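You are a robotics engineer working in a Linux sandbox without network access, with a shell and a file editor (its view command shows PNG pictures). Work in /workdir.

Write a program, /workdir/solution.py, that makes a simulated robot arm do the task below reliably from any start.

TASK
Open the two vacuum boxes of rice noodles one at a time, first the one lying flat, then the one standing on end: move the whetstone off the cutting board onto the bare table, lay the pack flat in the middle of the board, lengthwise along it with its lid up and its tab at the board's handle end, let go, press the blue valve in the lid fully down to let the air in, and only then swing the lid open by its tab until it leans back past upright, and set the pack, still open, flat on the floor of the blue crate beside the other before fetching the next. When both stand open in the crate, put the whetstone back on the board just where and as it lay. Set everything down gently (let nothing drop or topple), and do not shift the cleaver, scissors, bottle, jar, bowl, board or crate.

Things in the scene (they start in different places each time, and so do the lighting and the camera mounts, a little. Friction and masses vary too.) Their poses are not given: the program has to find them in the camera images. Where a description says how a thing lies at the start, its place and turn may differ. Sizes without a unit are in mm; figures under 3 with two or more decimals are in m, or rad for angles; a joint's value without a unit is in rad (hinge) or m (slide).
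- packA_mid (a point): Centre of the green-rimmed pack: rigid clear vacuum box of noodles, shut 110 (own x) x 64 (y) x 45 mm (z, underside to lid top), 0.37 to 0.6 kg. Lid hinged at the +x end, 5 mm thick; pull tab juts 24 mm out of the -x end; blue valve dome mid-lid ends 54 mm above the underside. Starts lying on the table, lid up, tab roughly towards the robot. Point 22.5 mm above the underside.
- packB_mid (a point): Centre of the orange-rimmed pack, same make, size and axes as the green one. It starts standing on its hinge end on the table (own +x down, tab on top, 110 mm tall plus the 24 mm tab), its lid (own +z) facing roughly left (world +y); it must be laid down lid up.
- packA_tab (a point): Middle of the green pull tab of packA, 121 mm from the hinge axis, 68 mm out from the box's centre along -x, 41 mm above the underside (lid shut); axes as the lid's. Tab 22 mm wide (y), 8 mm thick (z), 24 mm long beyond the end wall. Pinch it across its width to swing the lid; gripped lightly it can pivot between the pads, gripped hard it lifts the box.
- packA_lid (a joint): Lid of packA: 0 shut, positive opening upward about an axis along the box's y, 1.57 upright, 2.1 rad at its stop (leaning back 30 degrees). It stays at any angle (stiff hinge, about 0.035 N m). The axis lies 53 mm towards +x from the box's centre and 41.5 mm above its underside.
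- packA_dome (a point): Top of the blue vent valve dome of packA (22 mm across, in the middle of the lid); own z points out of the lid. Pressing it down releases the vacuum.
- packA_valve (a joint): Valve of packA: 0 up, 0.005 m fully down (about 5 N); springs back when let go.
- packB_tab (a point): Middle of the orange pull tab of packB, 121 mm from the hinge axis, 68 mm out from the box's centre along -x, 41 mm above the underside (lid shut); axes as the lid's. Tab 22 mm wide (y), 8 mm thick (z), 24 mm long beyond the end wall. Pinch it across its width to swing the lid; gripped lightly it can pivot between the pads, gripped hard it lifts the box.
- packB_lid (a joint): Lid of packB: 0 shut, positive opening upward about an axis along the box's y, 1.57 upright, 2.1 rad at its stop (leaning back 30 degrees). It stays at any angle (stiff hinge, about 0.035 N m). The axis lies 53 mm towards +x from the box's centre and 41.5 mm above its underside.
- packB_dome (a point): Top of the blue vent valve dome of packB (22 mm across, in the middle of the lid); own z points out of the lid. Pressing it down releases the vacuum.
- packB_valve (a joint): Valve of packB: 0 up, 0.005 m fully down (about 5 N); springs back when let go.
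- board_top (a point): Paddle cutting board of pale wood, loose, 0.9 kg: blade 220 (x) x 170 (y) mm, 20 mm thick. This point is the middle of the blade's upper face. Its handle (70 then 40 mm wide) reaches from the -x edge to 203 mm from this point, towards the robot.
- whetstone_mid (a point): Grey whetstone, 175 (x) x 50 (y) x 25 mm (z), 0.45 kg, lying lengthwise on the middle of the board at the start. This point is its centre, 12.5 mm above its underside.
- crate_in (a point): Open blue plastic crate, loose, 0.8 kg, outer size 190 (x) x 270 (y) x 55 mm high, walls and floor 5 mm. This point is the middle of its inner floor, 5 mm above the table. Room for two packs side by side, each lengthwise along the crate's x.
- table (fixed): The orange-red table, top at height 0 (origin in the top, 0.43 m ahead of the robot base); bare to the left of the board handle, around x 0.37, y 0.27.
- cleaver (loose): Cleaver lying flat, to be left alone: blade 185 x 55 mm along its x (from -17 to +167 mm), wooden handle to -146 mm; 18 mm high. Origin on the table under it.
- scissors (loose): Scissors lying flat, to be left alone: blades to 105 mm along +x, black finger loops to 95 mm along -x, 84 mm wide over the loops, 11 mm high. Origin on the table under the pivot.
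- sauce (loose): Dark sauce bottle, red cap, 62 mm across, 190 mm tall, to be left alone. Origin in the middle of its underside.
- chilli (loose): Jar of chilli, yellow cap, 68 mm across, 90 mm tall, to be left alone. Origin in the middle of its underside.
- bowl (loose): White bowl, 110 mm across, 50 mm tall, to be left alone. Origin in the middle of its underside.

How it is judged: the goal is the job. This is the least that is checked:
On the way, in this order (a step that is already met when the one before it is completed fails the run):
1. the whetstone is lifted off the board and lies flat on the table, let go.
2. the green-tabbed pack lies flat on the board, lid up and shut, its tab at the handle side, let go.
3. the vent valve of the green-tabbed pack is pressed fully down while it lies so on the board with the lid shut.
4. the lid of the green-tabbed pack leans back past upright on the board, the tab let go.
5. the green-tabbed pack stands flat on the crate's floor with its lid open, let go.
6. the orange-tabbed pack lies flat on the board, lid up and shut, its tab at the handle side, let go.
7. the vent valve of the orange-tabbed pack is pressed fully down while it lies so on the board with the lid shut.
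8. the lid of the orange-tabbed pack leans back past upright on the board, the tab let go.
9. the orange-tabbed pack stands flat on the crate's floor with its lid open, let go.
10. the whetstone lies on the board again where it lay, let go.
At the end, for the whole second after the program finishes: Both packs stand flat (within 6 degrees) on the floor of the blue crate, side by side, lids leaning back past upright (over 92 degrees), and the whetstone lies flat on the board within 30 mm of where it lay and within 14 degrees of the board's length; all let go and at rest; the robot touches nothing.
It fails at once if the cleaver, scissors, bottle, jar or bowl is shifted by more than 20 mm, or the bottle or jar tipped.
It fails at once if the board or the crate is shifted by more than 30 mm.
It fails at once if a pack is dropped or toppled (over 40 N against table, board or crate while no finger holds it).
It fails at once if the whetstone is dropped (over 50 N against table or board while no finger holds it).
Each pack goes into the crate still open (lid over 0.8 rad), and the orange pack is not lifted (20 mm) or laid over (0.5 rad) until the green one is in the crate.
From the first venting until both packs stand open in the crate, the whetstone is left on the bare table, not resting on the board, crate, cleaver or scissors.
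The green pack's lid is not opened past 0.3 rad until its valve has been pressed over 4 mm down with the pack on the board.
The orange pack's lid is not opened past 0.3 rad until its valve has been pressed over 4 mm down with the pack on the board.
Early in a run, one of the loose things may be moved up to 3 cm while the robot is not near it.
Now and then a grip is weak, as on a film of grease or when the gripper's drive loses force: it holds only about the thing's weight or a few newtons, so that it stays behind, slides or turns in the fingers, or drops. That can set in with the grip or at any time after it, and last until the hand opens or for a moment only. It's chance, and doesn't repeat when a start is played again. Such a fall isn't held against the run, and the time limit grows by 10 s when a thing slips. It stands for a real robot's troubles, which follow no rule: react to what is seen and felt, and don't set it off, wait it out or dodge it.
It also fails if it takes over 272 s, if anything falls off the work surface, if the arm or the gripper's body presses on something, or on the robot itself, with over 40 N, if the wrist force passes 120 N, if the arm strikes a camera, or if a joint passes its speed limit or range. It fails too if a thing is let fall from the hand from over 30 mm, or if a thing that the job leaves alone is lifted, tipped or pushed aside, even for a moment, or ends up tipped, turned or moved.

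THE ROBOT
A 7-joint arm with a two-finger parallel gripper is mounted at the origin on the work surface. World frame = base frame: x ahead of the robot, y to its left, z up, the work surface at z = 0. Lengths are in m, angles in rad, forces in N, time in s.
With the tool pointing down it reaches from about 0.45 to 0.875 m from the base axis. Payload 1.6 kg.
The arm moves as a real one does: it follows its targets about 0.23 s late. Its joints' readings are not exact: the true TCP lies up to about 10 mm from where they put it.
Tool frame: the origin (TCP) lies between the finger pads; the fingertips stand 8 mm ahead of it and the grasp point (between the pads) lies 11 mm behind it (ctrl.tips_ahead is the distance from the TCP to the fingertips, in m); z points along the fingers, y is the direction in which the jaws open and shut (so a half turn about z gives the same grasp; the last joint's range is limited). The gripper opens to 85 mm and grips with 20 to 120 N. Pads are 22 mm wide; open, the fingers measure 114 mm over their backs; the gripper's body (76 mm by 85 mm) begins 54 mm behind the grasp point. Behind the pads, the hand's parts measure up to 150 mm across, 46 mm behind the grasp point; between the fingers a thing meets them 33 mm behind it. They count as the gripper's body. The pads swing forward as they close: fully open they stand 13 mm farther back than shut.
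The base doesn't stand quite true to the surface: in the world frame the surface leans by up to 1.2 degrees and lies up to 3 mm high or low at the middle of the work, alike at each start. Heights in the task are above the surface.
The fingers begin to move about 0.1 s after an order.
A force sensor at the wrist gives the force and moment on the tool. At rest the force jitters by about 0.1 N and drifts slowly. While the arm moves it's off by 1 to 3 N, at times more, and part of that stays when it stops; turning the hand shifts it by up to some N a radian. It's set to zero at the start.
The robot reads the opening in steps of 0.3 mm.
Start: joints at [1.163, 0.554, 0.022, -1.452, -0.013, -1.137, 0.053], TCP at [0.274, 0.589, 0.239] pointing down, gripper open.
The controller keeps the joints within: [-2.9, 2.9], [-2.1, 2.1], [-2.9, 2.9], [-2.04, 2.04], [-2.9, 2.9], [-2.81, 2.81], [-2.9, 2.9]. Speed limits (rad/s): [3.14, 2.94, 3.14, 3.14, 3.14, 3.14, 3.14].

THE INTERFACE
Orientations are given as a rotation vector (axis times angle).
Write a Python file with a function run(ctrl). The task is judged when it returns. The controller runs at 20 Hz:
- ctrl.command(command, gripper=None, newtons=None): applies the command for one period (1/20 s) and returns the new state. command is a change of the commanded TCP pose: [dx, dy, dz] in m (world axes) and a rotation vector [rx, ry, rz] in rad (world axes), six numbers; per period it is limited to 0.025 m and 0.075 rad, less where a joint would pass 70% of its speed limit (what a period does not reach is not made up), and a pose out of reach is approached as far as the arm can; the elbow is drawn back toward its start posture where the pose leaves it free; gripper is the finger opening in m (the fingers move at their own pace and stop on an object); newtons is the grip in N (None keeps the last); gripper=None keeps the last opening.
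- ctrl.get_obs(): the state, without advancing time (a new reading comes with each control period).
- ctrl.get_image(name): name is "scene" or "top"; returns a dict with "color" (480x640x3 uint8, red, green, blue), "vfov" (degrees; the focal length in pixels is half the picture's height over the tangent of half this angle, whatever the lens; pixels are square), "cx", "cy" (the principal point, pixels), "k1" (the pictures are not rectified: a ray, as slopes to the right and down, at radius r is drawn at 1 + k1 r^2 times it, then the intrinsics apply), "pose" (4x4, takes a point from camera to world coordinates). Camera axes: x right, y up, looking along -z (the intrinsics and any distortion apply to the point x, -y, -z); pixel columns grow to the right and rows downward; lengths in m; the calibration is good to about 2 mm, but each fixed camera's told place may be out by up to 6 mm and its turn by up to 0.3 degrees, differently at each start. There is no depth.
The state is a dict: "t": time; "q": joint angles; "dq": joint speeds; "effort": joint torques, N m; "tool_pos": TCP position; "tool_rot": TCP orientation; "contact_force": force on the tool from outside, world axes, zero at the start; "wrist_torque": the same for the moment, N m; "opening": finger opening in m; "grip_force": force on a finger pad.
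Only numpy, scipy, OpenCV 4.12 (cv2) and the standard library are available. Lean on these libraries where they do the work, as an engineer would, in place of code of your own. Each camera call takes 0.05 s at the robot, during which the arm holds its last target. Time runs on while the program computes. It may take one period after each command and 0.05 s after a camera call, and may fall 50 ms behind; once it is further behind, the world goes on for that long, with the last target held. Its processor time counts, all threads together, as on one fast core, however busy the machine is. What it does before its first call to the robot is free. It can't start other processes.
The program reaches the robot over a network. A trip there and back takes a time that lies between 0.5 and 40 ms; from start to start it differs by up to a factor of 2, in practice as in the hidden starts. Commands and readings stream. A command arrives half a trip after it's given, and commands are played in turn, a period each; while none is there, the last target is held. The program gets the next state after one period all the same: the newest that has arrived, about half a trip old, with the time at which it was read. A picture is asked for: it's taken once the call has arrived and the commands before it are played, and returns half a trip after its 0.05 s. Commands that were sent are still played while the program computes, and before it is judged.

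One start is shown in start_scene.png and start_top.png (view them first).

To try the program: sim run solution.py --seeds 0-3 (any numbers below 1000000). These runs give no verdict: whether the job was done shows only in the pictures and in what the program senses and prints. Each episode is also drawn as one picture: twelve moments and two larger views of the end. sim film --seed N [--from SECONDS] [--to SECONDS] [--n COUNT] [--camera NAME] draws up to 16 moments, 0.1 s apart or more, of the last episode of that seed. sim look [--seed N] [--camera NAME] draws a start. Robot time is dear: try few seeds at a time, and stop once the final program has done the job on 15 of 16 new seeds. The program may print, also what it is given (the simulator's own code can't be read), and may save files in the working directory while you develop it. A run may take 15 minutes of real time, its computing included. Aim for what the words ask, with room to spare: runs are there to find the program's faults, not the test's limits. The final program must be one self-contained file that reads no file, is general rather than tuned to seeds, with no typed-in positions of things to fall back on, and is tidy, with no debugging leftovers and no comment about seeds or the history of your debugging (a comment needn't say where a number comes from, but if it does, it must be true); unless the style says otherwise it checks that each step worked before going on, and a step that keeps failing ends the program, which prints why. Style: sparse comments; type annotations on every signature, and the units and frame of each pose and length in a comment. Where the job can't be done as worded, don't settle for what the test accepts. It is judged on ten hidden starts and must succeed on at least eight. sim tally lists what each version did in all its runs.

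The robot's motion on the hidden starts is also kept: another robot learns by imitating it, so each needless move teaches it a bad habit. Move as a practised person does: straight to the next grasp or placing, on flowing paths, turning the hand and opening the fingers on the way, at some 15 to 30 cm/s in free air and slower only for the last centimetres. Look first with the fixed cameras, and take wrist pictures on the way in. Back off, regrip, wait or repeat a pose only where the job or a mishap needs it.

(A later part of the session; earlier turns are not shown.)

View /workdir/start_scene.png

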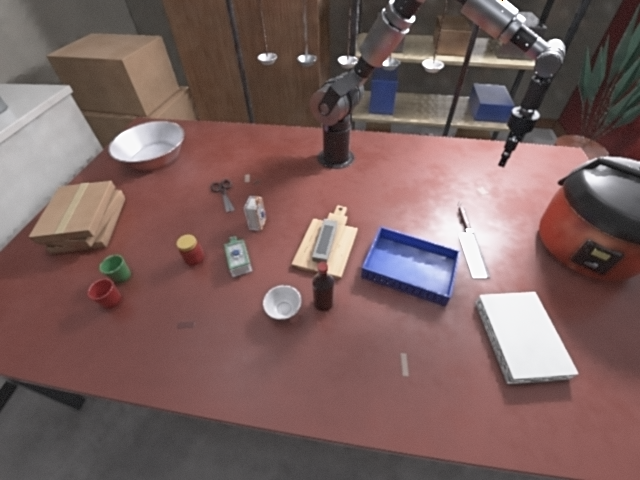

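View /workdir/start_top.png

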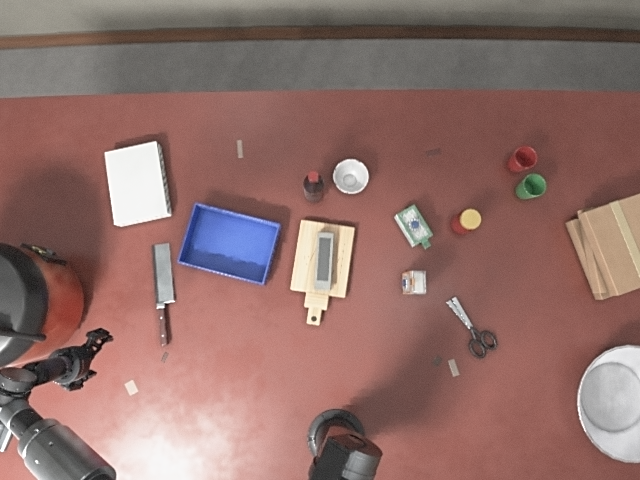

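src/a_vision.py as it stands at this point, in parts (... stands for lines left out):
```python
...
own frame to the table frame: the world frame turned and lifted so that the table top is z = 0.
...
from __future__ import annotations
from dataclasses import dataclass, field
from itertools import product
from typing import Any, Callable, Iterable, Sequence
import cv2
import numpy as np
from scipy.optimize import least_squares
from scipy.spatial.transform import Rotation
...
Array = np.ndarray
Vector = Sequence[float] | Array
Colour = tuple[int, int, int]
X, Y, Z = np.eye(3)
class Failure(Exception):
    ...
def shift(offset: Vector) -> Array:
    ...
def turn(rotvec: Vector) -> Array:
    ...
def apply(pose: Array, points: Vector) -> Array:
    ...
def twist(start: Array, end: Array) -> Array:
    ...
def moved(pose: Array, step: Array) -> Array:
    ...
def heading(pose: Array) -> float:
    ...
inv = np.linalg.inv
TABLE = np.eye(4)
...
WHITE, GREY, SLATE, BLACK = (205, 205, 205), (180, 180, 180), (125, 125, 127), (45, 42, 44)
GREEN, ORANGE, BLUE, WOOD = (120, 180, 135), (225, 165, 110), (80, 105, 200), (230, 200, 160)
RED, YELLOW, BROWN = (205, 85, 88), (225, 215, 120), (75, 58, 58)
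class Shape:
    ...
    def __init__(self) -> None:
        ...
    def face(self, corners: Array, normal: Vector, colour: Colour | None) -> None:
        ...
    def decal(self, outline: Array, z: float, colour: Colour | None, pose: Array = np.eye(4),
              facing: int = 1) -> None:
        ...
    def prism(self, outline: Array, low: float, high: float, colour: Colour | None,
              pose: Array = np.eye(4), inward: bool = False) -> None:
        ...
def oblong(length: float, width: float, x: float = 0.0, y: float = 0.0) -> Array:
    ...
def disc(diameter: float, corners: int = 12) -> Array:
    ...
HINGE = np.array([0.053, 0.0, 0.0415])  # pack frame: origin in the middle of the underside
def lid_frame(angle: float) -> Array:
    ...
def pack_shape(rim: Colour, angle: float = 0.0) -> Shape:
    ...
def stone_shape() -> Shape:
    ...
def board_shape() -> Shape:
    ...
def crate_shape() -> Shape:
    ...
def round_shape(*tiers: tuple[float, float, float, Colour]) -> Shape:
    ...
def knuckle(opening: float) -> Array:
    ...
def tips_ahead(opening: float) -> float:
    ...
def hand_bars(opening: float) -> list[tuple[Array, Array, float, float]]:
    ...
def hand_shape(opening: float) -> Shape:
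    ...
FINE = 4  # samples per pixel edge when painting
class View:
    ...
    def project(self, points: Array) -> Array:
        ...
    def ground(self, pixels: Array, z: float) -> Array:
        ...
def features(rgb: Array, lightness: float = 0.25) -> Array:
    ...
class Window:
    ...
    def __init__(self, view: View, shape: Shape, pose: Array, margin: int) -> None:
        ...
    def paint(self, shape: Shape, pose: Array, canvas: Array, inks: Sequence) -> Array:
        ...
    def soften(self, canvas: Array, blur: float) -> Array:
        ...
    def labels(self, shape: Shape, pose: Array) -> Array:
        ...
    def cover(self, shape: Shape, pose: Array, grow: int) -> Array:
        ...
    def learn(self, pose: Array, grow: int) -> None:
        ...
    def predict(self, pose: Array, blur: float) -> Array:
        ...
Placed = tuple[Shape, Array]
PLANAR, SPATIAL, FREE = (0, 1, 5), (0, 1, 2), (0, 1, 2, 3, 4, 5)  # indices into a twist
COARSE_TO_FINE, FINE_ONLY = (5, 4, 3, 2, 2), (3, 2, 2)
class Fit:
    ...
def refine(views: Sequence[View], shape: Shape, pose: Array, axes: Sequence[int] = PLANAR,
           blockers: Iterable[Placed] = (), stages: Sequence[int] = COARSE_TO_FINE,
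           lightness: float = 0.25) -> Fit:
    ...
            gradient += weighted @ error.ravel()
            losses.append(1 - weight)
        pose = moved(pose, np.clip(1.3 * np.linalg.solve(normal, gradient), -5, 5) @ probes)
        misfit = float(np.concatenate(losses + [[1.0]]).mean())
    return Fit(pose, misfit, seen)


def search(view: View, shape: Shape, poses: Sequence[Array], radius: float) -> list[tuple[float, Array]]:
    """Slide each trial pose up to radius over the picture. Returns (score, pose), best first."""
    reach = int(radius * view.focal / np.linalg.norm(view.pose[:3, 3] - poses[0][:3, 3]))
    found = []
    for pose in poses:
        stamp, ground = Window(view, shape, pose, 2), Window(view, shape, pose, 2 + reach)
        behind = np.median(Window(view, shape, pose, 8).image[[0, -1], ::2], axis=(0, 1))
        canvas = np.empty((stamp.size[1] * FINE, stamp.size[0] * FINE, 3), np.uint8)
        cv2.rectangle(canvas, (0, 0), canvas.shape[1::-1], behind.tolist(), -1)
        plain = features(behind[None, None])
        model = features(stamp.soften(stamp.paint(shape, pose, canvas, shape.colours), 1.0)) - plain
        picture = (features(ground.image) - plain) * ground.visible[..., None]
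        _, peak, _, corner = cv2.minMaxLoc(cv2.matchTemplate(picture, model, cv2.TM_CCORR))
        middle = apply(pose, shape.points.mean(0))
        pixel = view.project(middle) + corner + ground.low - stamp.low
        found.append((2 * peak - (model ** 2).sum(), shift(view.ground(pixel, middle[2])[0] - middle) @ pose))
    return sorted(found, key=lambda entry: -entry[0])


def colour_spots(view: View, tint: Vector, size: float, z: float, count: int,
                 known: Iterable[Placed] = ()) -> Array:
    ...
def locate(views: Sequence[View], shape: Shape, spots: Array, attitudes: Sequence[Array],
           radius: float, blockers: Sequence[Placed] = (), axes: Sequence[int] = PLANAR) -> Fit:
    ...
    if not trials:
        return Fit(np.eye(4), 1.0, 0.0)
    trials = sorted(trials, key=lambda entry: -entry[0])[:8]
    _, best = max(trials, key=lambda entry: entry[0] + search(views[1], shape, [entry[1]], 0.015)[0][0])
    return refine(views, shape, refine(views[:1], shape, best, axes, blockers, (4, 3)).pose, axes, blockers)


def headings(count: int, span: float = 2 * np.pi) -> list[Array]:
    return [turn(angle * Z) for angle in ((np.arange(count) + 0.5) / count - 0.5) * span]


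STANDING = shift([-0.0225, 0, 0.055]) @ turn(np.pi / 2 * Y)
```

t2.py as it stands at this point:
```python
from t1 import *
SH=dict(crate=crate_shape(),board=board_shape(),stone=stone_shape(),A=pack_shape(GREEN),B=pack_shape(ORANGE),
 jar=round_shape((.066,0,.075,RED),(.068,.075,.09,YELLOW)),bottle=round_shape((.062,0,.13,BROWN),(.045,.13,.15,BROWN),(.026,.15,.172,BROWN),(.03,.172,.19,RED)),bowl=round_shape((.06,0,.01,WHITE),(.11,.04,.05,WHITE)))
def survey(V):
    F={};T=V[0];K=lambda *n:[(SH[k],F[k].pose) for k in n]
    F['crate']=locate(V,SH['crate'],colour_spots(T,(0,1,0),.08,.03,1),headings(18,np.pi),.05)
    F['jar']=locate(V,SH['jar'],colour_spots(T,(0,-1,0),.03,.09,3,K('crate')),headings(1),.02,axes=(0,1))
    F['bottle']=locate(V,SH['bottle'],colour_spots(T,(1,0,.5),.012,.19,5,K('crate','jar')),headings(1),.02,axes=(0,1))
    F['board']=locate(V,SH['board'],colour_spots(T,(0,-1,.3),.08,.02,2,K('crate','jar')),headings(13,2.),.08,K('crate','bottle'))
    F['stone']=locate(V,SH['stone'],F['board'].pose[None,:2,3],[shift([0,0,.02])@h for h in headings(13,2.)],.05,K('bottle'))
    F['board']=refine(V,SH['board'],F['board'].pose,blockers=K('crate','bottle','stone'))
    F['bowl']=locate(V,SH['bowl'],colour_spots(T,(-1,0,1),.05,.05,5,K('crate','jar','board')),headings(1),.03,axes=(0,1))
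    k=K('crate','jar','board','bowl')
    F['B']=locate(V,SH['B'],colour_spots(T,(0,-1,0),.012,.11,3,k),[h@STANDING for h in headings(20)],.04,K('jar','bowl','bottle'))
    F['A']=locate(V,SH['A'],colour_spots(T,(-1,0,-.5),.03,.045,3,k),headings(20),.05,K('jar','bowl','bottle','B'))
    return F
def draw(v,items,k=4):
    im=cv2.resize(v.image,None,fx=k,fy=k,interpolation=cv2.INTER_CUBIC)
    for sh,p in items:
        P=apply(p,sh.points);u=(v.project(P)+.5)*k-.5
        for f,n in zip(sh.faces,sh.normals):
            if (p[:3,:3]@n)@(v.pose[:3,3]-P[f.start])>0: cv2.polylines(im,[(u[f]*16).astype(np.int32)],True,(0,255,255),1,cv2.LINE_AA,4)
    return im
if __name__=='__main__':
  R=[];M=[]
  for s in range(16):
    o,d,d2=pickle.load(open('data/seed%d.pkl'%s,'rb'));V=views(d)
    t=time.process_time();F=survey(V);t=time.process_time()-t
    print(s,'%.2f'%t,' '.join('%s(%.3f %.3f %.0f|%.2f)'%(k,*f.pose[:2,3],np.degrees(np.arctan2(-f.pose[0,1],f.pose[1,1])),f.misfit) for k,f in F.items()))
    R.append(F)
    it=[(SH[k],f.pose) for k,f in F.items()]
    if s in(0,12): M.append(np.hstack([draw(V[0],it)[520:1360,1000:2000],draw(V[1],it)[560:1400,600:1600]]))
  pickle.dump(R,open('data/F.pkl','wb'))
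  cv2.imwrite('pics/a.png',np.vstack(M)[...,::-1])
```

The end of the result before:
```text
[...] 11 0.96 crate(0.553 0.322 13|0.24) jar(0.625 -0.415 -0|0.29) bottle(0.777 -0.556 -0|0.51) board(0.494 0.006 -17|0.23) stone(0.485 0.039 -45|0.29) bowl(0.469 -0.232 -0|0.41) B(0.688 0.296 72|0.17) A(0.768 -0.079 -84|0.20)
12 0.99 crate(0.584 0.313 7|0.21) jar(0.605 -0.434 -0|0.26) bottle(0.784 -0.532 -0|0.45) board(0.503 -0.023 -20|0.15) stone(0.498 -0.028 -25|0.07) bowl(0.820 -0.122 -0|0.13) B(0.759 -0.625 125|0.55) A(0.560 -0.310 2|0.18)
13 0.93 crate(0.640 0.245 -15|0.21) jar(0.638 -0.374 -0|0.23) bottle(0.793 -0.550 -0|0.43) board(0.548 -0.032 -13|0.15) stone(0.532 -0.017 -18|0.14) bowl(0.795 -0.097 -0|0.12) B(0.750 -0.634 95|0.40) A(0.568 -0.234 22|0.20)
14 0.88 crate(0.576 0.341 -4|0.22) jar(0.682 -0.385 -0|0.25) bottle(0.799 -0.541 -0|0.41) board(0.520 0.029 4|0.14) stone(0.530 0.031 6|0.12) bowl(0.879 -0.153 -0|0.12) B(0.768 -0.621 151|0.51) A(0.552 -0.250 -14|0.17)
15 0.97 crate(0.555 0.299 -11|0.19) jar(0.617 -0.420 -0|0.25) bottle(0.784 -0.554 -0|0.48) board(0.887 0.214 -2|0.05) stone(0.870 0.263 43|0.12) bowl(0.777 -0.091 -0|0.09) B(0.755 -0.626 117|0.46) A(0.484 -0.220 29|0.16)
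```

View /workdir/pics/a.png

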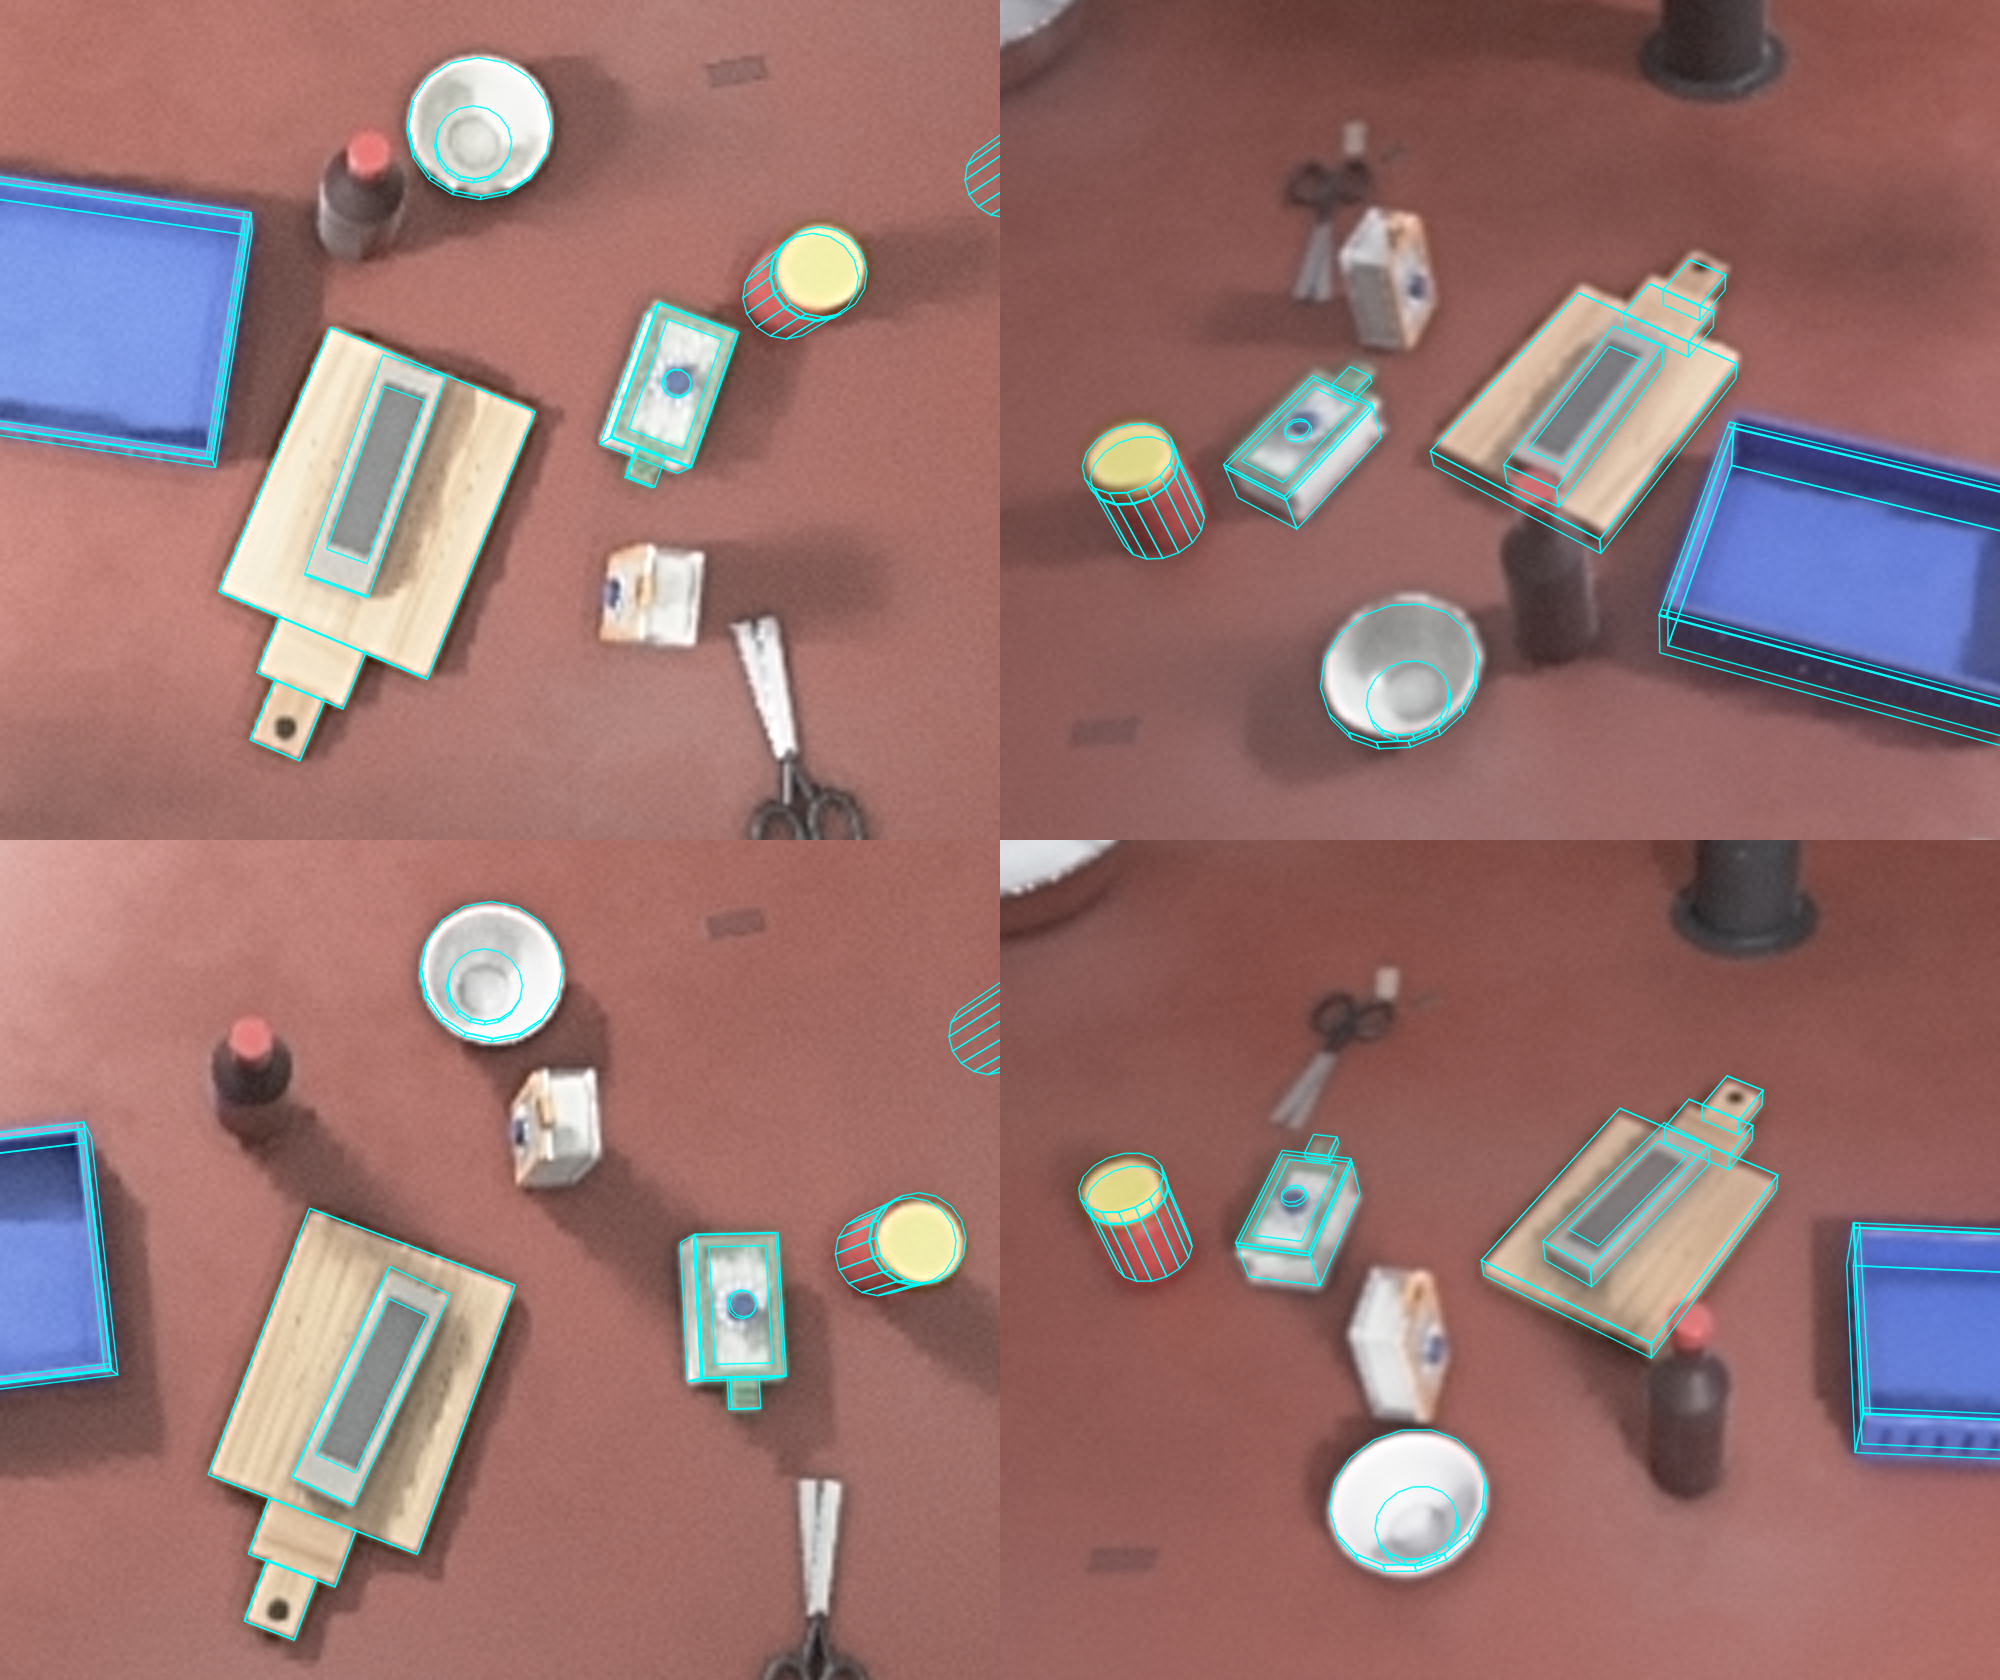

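```bash
cd /workdir; python3 - <<'E'
s=open('src/a_vision.py').read()
a=s.index('def search(');b=s.index('def headings(')
s=s[:a]+'''def likeness(picture: Array, colour: Vector) -> Array:
    """Per pixel of a feature picture: 1 where it has this colour, falling to 0."""
    distance2 = cv2.transform((picture - features(np.reshape(colour, (1, 1, 3)))) ** 2, np.ones((1, 3)))
    return np.exp(-distance2 / 0.17 ** 2)


def search(view: View, shape: Shape, poses: Sequence[Array], radius: float) -> list[tuple[float, Array]]:
    """Slide trial poses, all at one place, up to radius over the picture. Returns (score, pose)."""
    size = np.linalg.norm(np.ptp(shape.points, axis=0))
    scale = view.focal / np.linalg.norm(view.pose[:3, 3] - poses[0][:3, 3])
    reach = int(radius * scale) + 1
    ground = Window(view, shape, poses[0], reach + int(0.6 * size * scale) + 5)
    picture = features(ground.image)
    palette = list(dict.fromkeys(shape.colours))
    alike = [likeness(picture, colour) for colour in palette]
    backdrop = likeness(picture, np.median(ground.image[::3, ::3][ground.visible[::3, ::3] | ~ground.visible.any()], axis=0))
    evidence = np.dstack([-0.7 * np.max(alike, axis=0)] + [a - backdrop for a in alike]) * ground.visible[..., None]
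    channel = np.zeros(256, np.uint8)
    channel[1:len(shape.colours) + 1] = [palette.index(colour) + 1 for colour in shape.colours]
    found = []
    for pose in poses:
        stamp = Window(view, shape, pose, 4)
        labels = cv2.LUT(stamp.labels(shape, pose)[FINE // 2::FINE, FINE // 2::FINE], channel)
        fringe = cv2.dilate(labels, np.ones((7, 7))).astype(bool) & ~cv2.dilate(labels, np.ones((3, 3))).astype(bool)
        model = np.dstack([fringe] + [labels == k + 1 for k in range(len(palette))]).astype(np.float32)
        low = np.maximum(stamp.low - ground.low - reach, 0)
        high = stamp.low - ground.low + stamp.size + reach
        field_ = evidence[low[1]:high[1], low[0]:high[0]]
        if field_.shape[0] < model.shape[0] or field_.shape[1] < model.shape[1]:
            continue
        _, peak, _, corner = cv2.minMaxLoc(cv2.matchTemplate(field_, model, cv2.TM_CCORR))
        middle = apply(pose, shape.points.mean(0))
        pixel = view.project(middle) + corner + low + ground.low - stamp.low
        found.append((peak / (size * scale) ** 2, shift(view.ground(pixel, middle[2])[0] - middle) @ pose))
    return found


def colour_spots(view: View, colour: Colour, size: float, z: float, count: int,
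                 known: Iterable[Placed] = ()) -> Array:
    """Table-frame xy, at the level z, of the likeliest spots of this colour and radius within reach."""
    small = cv2.resize(view.image, None, fx=0.25, fy=0.25, interpolation=cv2.INTER_AREA)
    response = likeness(features(small), colour)
    taken = view.hidden > 0
    for shape, pose in known:
        window = Window(view, shape, pose, 6)
        taken[window.area] |= window.cover(shape, pose, 3)
    response[taken[2::4, 2::4]] = 0
    sigma = 0.18 * size * view.focal / view.pose[2, 3]
    response = cv2.GaussianBlur(response, (0, 0), sigma) - cv2.GaussianBlur(response, (0, 0), 2 * sigma)
    rows, columns = np.nonzero(response == cv2.dilate(response, np.ones((7, 7))))
    order = np.argsort(-response[rows, columns])
    spots = view.ground(4 * np.c_[columns, rows][order] + 1.5, z)[:, :2]
    return spots[(spots[:, 0] > 0.25) & (np.hypot(*spots.T) < 1.0) & (np.abs(spots[:, 1]) < 0.55)][:count]


def locate(views: Sequence[View], shape: Shape, spots: Array, attitudes: Sequence[Array],
           radius: float, blockers: Sequence[Placed] = (), axes: Sequence[int] = PLANAR) -> Fit:
    """Try each attitude (a pose about the origin) near each spot and refine the likeliest."""
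    trials = [entry for spot in spots for entry in
              search(views[0], shape, [shift([*spot, 0]) @ attitude for attitude in attitudes], radius)]
    if not trials:
        return Fit(np.eye(4), 1.0, 0.0)
    trials = sorted(trials, key=lambda entry: -entry[0])[:4]
    trials = [(score + sum(s for s, _ in search(views[1], shape, [pose], 0.015)), pose) for score, pose in trials]
    score, best = max(trials, key=lambda entry: entry[0])
    fit = refine(views[:1], shape, best, axes, blockers, (4, 3, 2))
    fit.score = score
    return fit


'''+s[b:]
open('src/a_vision.py','w').write(s)
s=open('t2.py').read()
a=s.index('def survey(');b=s.index('def draw(')
s=s[:a]+'''def survey(V):
    F={};T=V[0];K=lambda *n:[(SH[k],F[k].pose) for k in n]
    F['crate']=locate(V,SH['crate'],colour_spots(T,BLUE,.11,.03,1),headings(14,np.pi),.03)
    F['jar']=locate(V,SH['jar'],colour_spots(T,YELLOW,.034,.09,3),headings(1),.02,axes=(0,1))
    F['bottle']=locate(V,SH['bottle'],colour_spots(T,BROWN,.03,.13,8,K('crate')),headings(1),.03,axes=(0,1))
    F['board']=locate(V,SH['board'],colour_spots(T,WOOD,.11,.02,2,K('crate','jar')),headings(13,2.),.08,K('crate','bottle'))
    F['stone']=locate(V,SH['stone'],F['board'].pose[None,:2,3],[shift([0,0,.02])@h for h in headings(13,2.)],.05,K('bottle'))
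    F['bowl']=locate(V,SH['bowl'],colour_spots(T,WHITE,.055,.05,5,K('crate','jar','board')),headings(1),.03,axes=(0,1))
    k=K('crate','jar','board','bowl')
    F['A']=locate(V,SH['A'],colour_spots(T,GREEN,.04,.045,2,k),headings(20),.04,K('jar','bowl','bottle'))
    F['B']=locate(V,SH['B'],colour_spots(T,WHITE,.03,.1,4,k+K('A')),[h@STANDING for h in headings(16)],.03,K('jar','bowl','bottle'))
    return F
'''+s[b:]
s=s.replace("|%.2f)'","|%.2f %.2f)'").replace("f.misfit)","f.misfit,f.score)")
open('t2.py','w').write(s)
E
OMP_NUM_THREADS=1 python3 t2.py
```

View /workdir/pics/a.png

```text
0 0.48 crate(0.681 0.208 -9|0.22 0.26) jar(0.699 -0.362 -0|0.24 0.10) bottle(0.758 -0.024 -0|0.26 0.04) board(0.536 -0.036 -23|0.24 0.27) stone(0.555 -0.034 -21|0.05 0.37) bowl(0.823 -0.118 -0|0.10 0.69) A(0.621 -0.261 -22|0.19 0.34) B(0.456 -0.256 82|0.10 0.21)
1 0.47 crate(0.645 0.255 2|0.28 0.28) jar(0.685 -0.356 -0|0.26 0.18) bottle(0.766 0.005 -0|0.20 0.03) board(0.502 -0.001 3|0.23 0.33) stone(0.495 -0.004 2|0.05 0.39) bowl(0.787 -0.129 -0|0.09 0.71) A(0.450 -0.267 8|0.17 0.35) B(0.700 0.573 -79|0.08 0.30)
2 0.45 crate(0.593 0.279 -11|0.20 0.31) jar(0.677 -0.387 -0|0.27 0.17) bottle(0.750 -0.014 -0|0.30 0.02) board(0.519 0.027 -12|0.31 0.34) stone(0.530 0.030 -16|0.09 0.42) bowl(0.780 -0.117 -0|0.13 0.65) A(0.591 -0.204 166|0.32 0.29) B(0.713 0.570 -79|0.11 0.28)
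3 0.47 crate(0.652 0.249 -6|0.23 0.23) jar(0.667 -0.390 -0|0.25 0.18) bottle(0.755 -0.023 -0|0.25 0.03) board(0.471 -0.067 -12|0.23 0.30) stone(0.458 -0.067 -16|0.04 0.40) bowl(0.803 -0.123 -0|0.13 0.66) A(0.634 -0.242 -2|0.20 0.30) B(0.557 -0.353 111|0.13 0.27)
4 0.46 crate(0.613 0.295 -3|0.24 0.18) jar(0.659 -0.410 -0|0.26 0.17) bottle(0.693 0.043 -0|0.24 0.05) board(0.503 0.008 -13|0.27 0.27) stone(0.516 0.001 -17|0.08 0.37) bowl(0.730 -0.126 -0|0.12 0.67) A(0.484 -0.270 -3|0.27 0.26) B(0.612 -0.240 81|0.12 0.24)
5 0.47 crate(0.630 0.277 -10|0.23 0.37) jar(0.680 -0.447 -0|0.27 0.30) bottle(0.723 0.019 -0|0.24 0.03) board(0.537 0.039 -11|0.27 0.32) stone(0.521 0.039 -17|0.05 0.40) bowl(0.774 -0.148 -0|0.13 0.70) A(0.617 -0.181 170|0.33 0.27) B(0.704 0.567 -79|0.11 0.27)
6 0.45 crate(0.579 0.276 1|0.20 0.07) jar(0.692 -0.442 -0|0.24 0.14) bottle(0.834 0.522 -0|0.28 -0.04) board(0.491 -0.007 -10|0.21 0.30) stone(0.513 -0.007 -12|0.05 0.33) bowl(0.768 -0.088 -0|0.08 0.63) A(0.603 -0.180 18|0.19 0.23) B(0.695 0.565 -79|0.08 0.08)
7 0.47 crate(0.601 0.292 15|0.28 0.24) jar(0.610 -0.406 -0|0.25 0.16) bottle(0.770 0.034 -0|0.25 0.04) board(0.477 -0.016 -14|0.27 0.31) stone(0.493 -0.021 -16|0.06 0.41) bowl(0.788 -0.123 -0|0.10 0.69) A(0.623 -0.231 -28|0.18 0.38) B(0.464 -0.287 94|0.10 0.21)
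8 0.45 crate(0.605 0.271 -6|0.21 0.18) jar(0.616 -0.457 -0|0.27 0.25) bottle(0.741 0.041 -0|0.22 0.03) board(0.471 0.026 -1|0.25 0.33) stone(0.470 0.020 -1|0.05 0.36) bowl(0.790 -0.092 -0|0.11 0.68) A(0.651 -0.182 15|0.22 0.27) B(0.570 0.447 -104|0.28 0.24)
9 0.43 crate(0.587 0.303 3|0.24 0.27) jar(0.691 -0.404 -0|0.25 0.23) bottle(0.697 0.037 -0|0.26 0.03) board(0.501 0.002 3|0.26 0.32) stone(0.514 0.012 8|0.08 0.33) bowl(0.749 -0.100 -0|0.11 0.68) A(0.603 -0.194 -24|0.25 0.30) B(0.499 -0.321 103|0.12 0.28)
10 0.45 crate(0.584 0.267 -6|0.18 0.20) jar(0.689 -0.450 -0|0.28 0.21) bottle(0.753 0.006 -0|0.23 0.01) board(0.527 0.008 -13|0.27 0.30) stone(0.527 -0.002 -9|0.05 0.38) bowl(0.758 -0.126 -0|0.10 0.67) A(0.483 -0.265 -7|0.17 0.34) B(0.672 -0.255 106|0.12 0.23)
11 0.44 crate(0.553 0.323 13|0.29 0.35) jar(0.622 -0.416 -0|0.29 0.26) bottle(0.700 0.022 -0|0.22 0.03) board(0.494 0.006 -17|0.28 0.34) stone(0.485 0.019 -22|0.06 0.39) bowl(0.768 -0.078 -0|0.11 0.70) A(0.459 -0.238 7|0.28 0.28) B(0.596 -0.305 94|0.12 0.24)
12 0.46 crate(0.583 0.319 7|0.25 0.40) jar(0.602 -0.435 -0|0.25 0.24) bottle(0.723 0.063 -0|0.21 0.02) board(0.503 -0.023 -21|0.28 0.32) stone(0.496 -0.028 -25|0.06 0.41) bowl(0.818 -0.123 -0|0.09 0.73) A(0.551 -0.311 4|0.28 0.31) B(0.693 -0.190 94|0.13 0.29)
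13 0.47 crate(0.637 0.223 -16|0.25 0.21) jar(0.640 -0.377 -0|0.24 0.19) bottle(0.735 0.004 -0|0.19 0.03) board(0.549 -0.033 -13|0.26 0.31) stone(0.536 -0.019 -18|0.05 0.37) bowl(0.799 -0.098 -0|0.10 0.72) A(0.566 -0.236 24|0.20 0.24) B(0.690 -0.225 84|0.12 0.25)
14 0.47 crate(0.573 0.312 -4|0.32 0.13) jar(0.681 -0.388 -0|0.25 0.18) bottle(0.727 0.034 -0|0.27 0.03) board(0.519 0.028 4|0.27 0.30) stone(0.529 0.030 6|0.07 0.36) bowl(0.878 -0.155 -0|0.13 0.76) A(0.547 -0.251 -13|0.26 0.30) B(0.688 -0.202 91|0.14 0.23)
15 0.48 crate(0.551 0.285 -9|0.22 0.30) jar(0.616 -0.424 -0|0.23 0.25) bottle(0.709 0.006 -0|0.16 0.05) board(0.525 0.027 -17|0.25 0.33) stone(0.528 0.017 -19|0.05 0.35) bowl(0.776 -0.092 -0|0.10 0.68) A(0.480 -0.224 28|0.21 0.29) B(0.695 -0.226 109|0.11 0.25)
```

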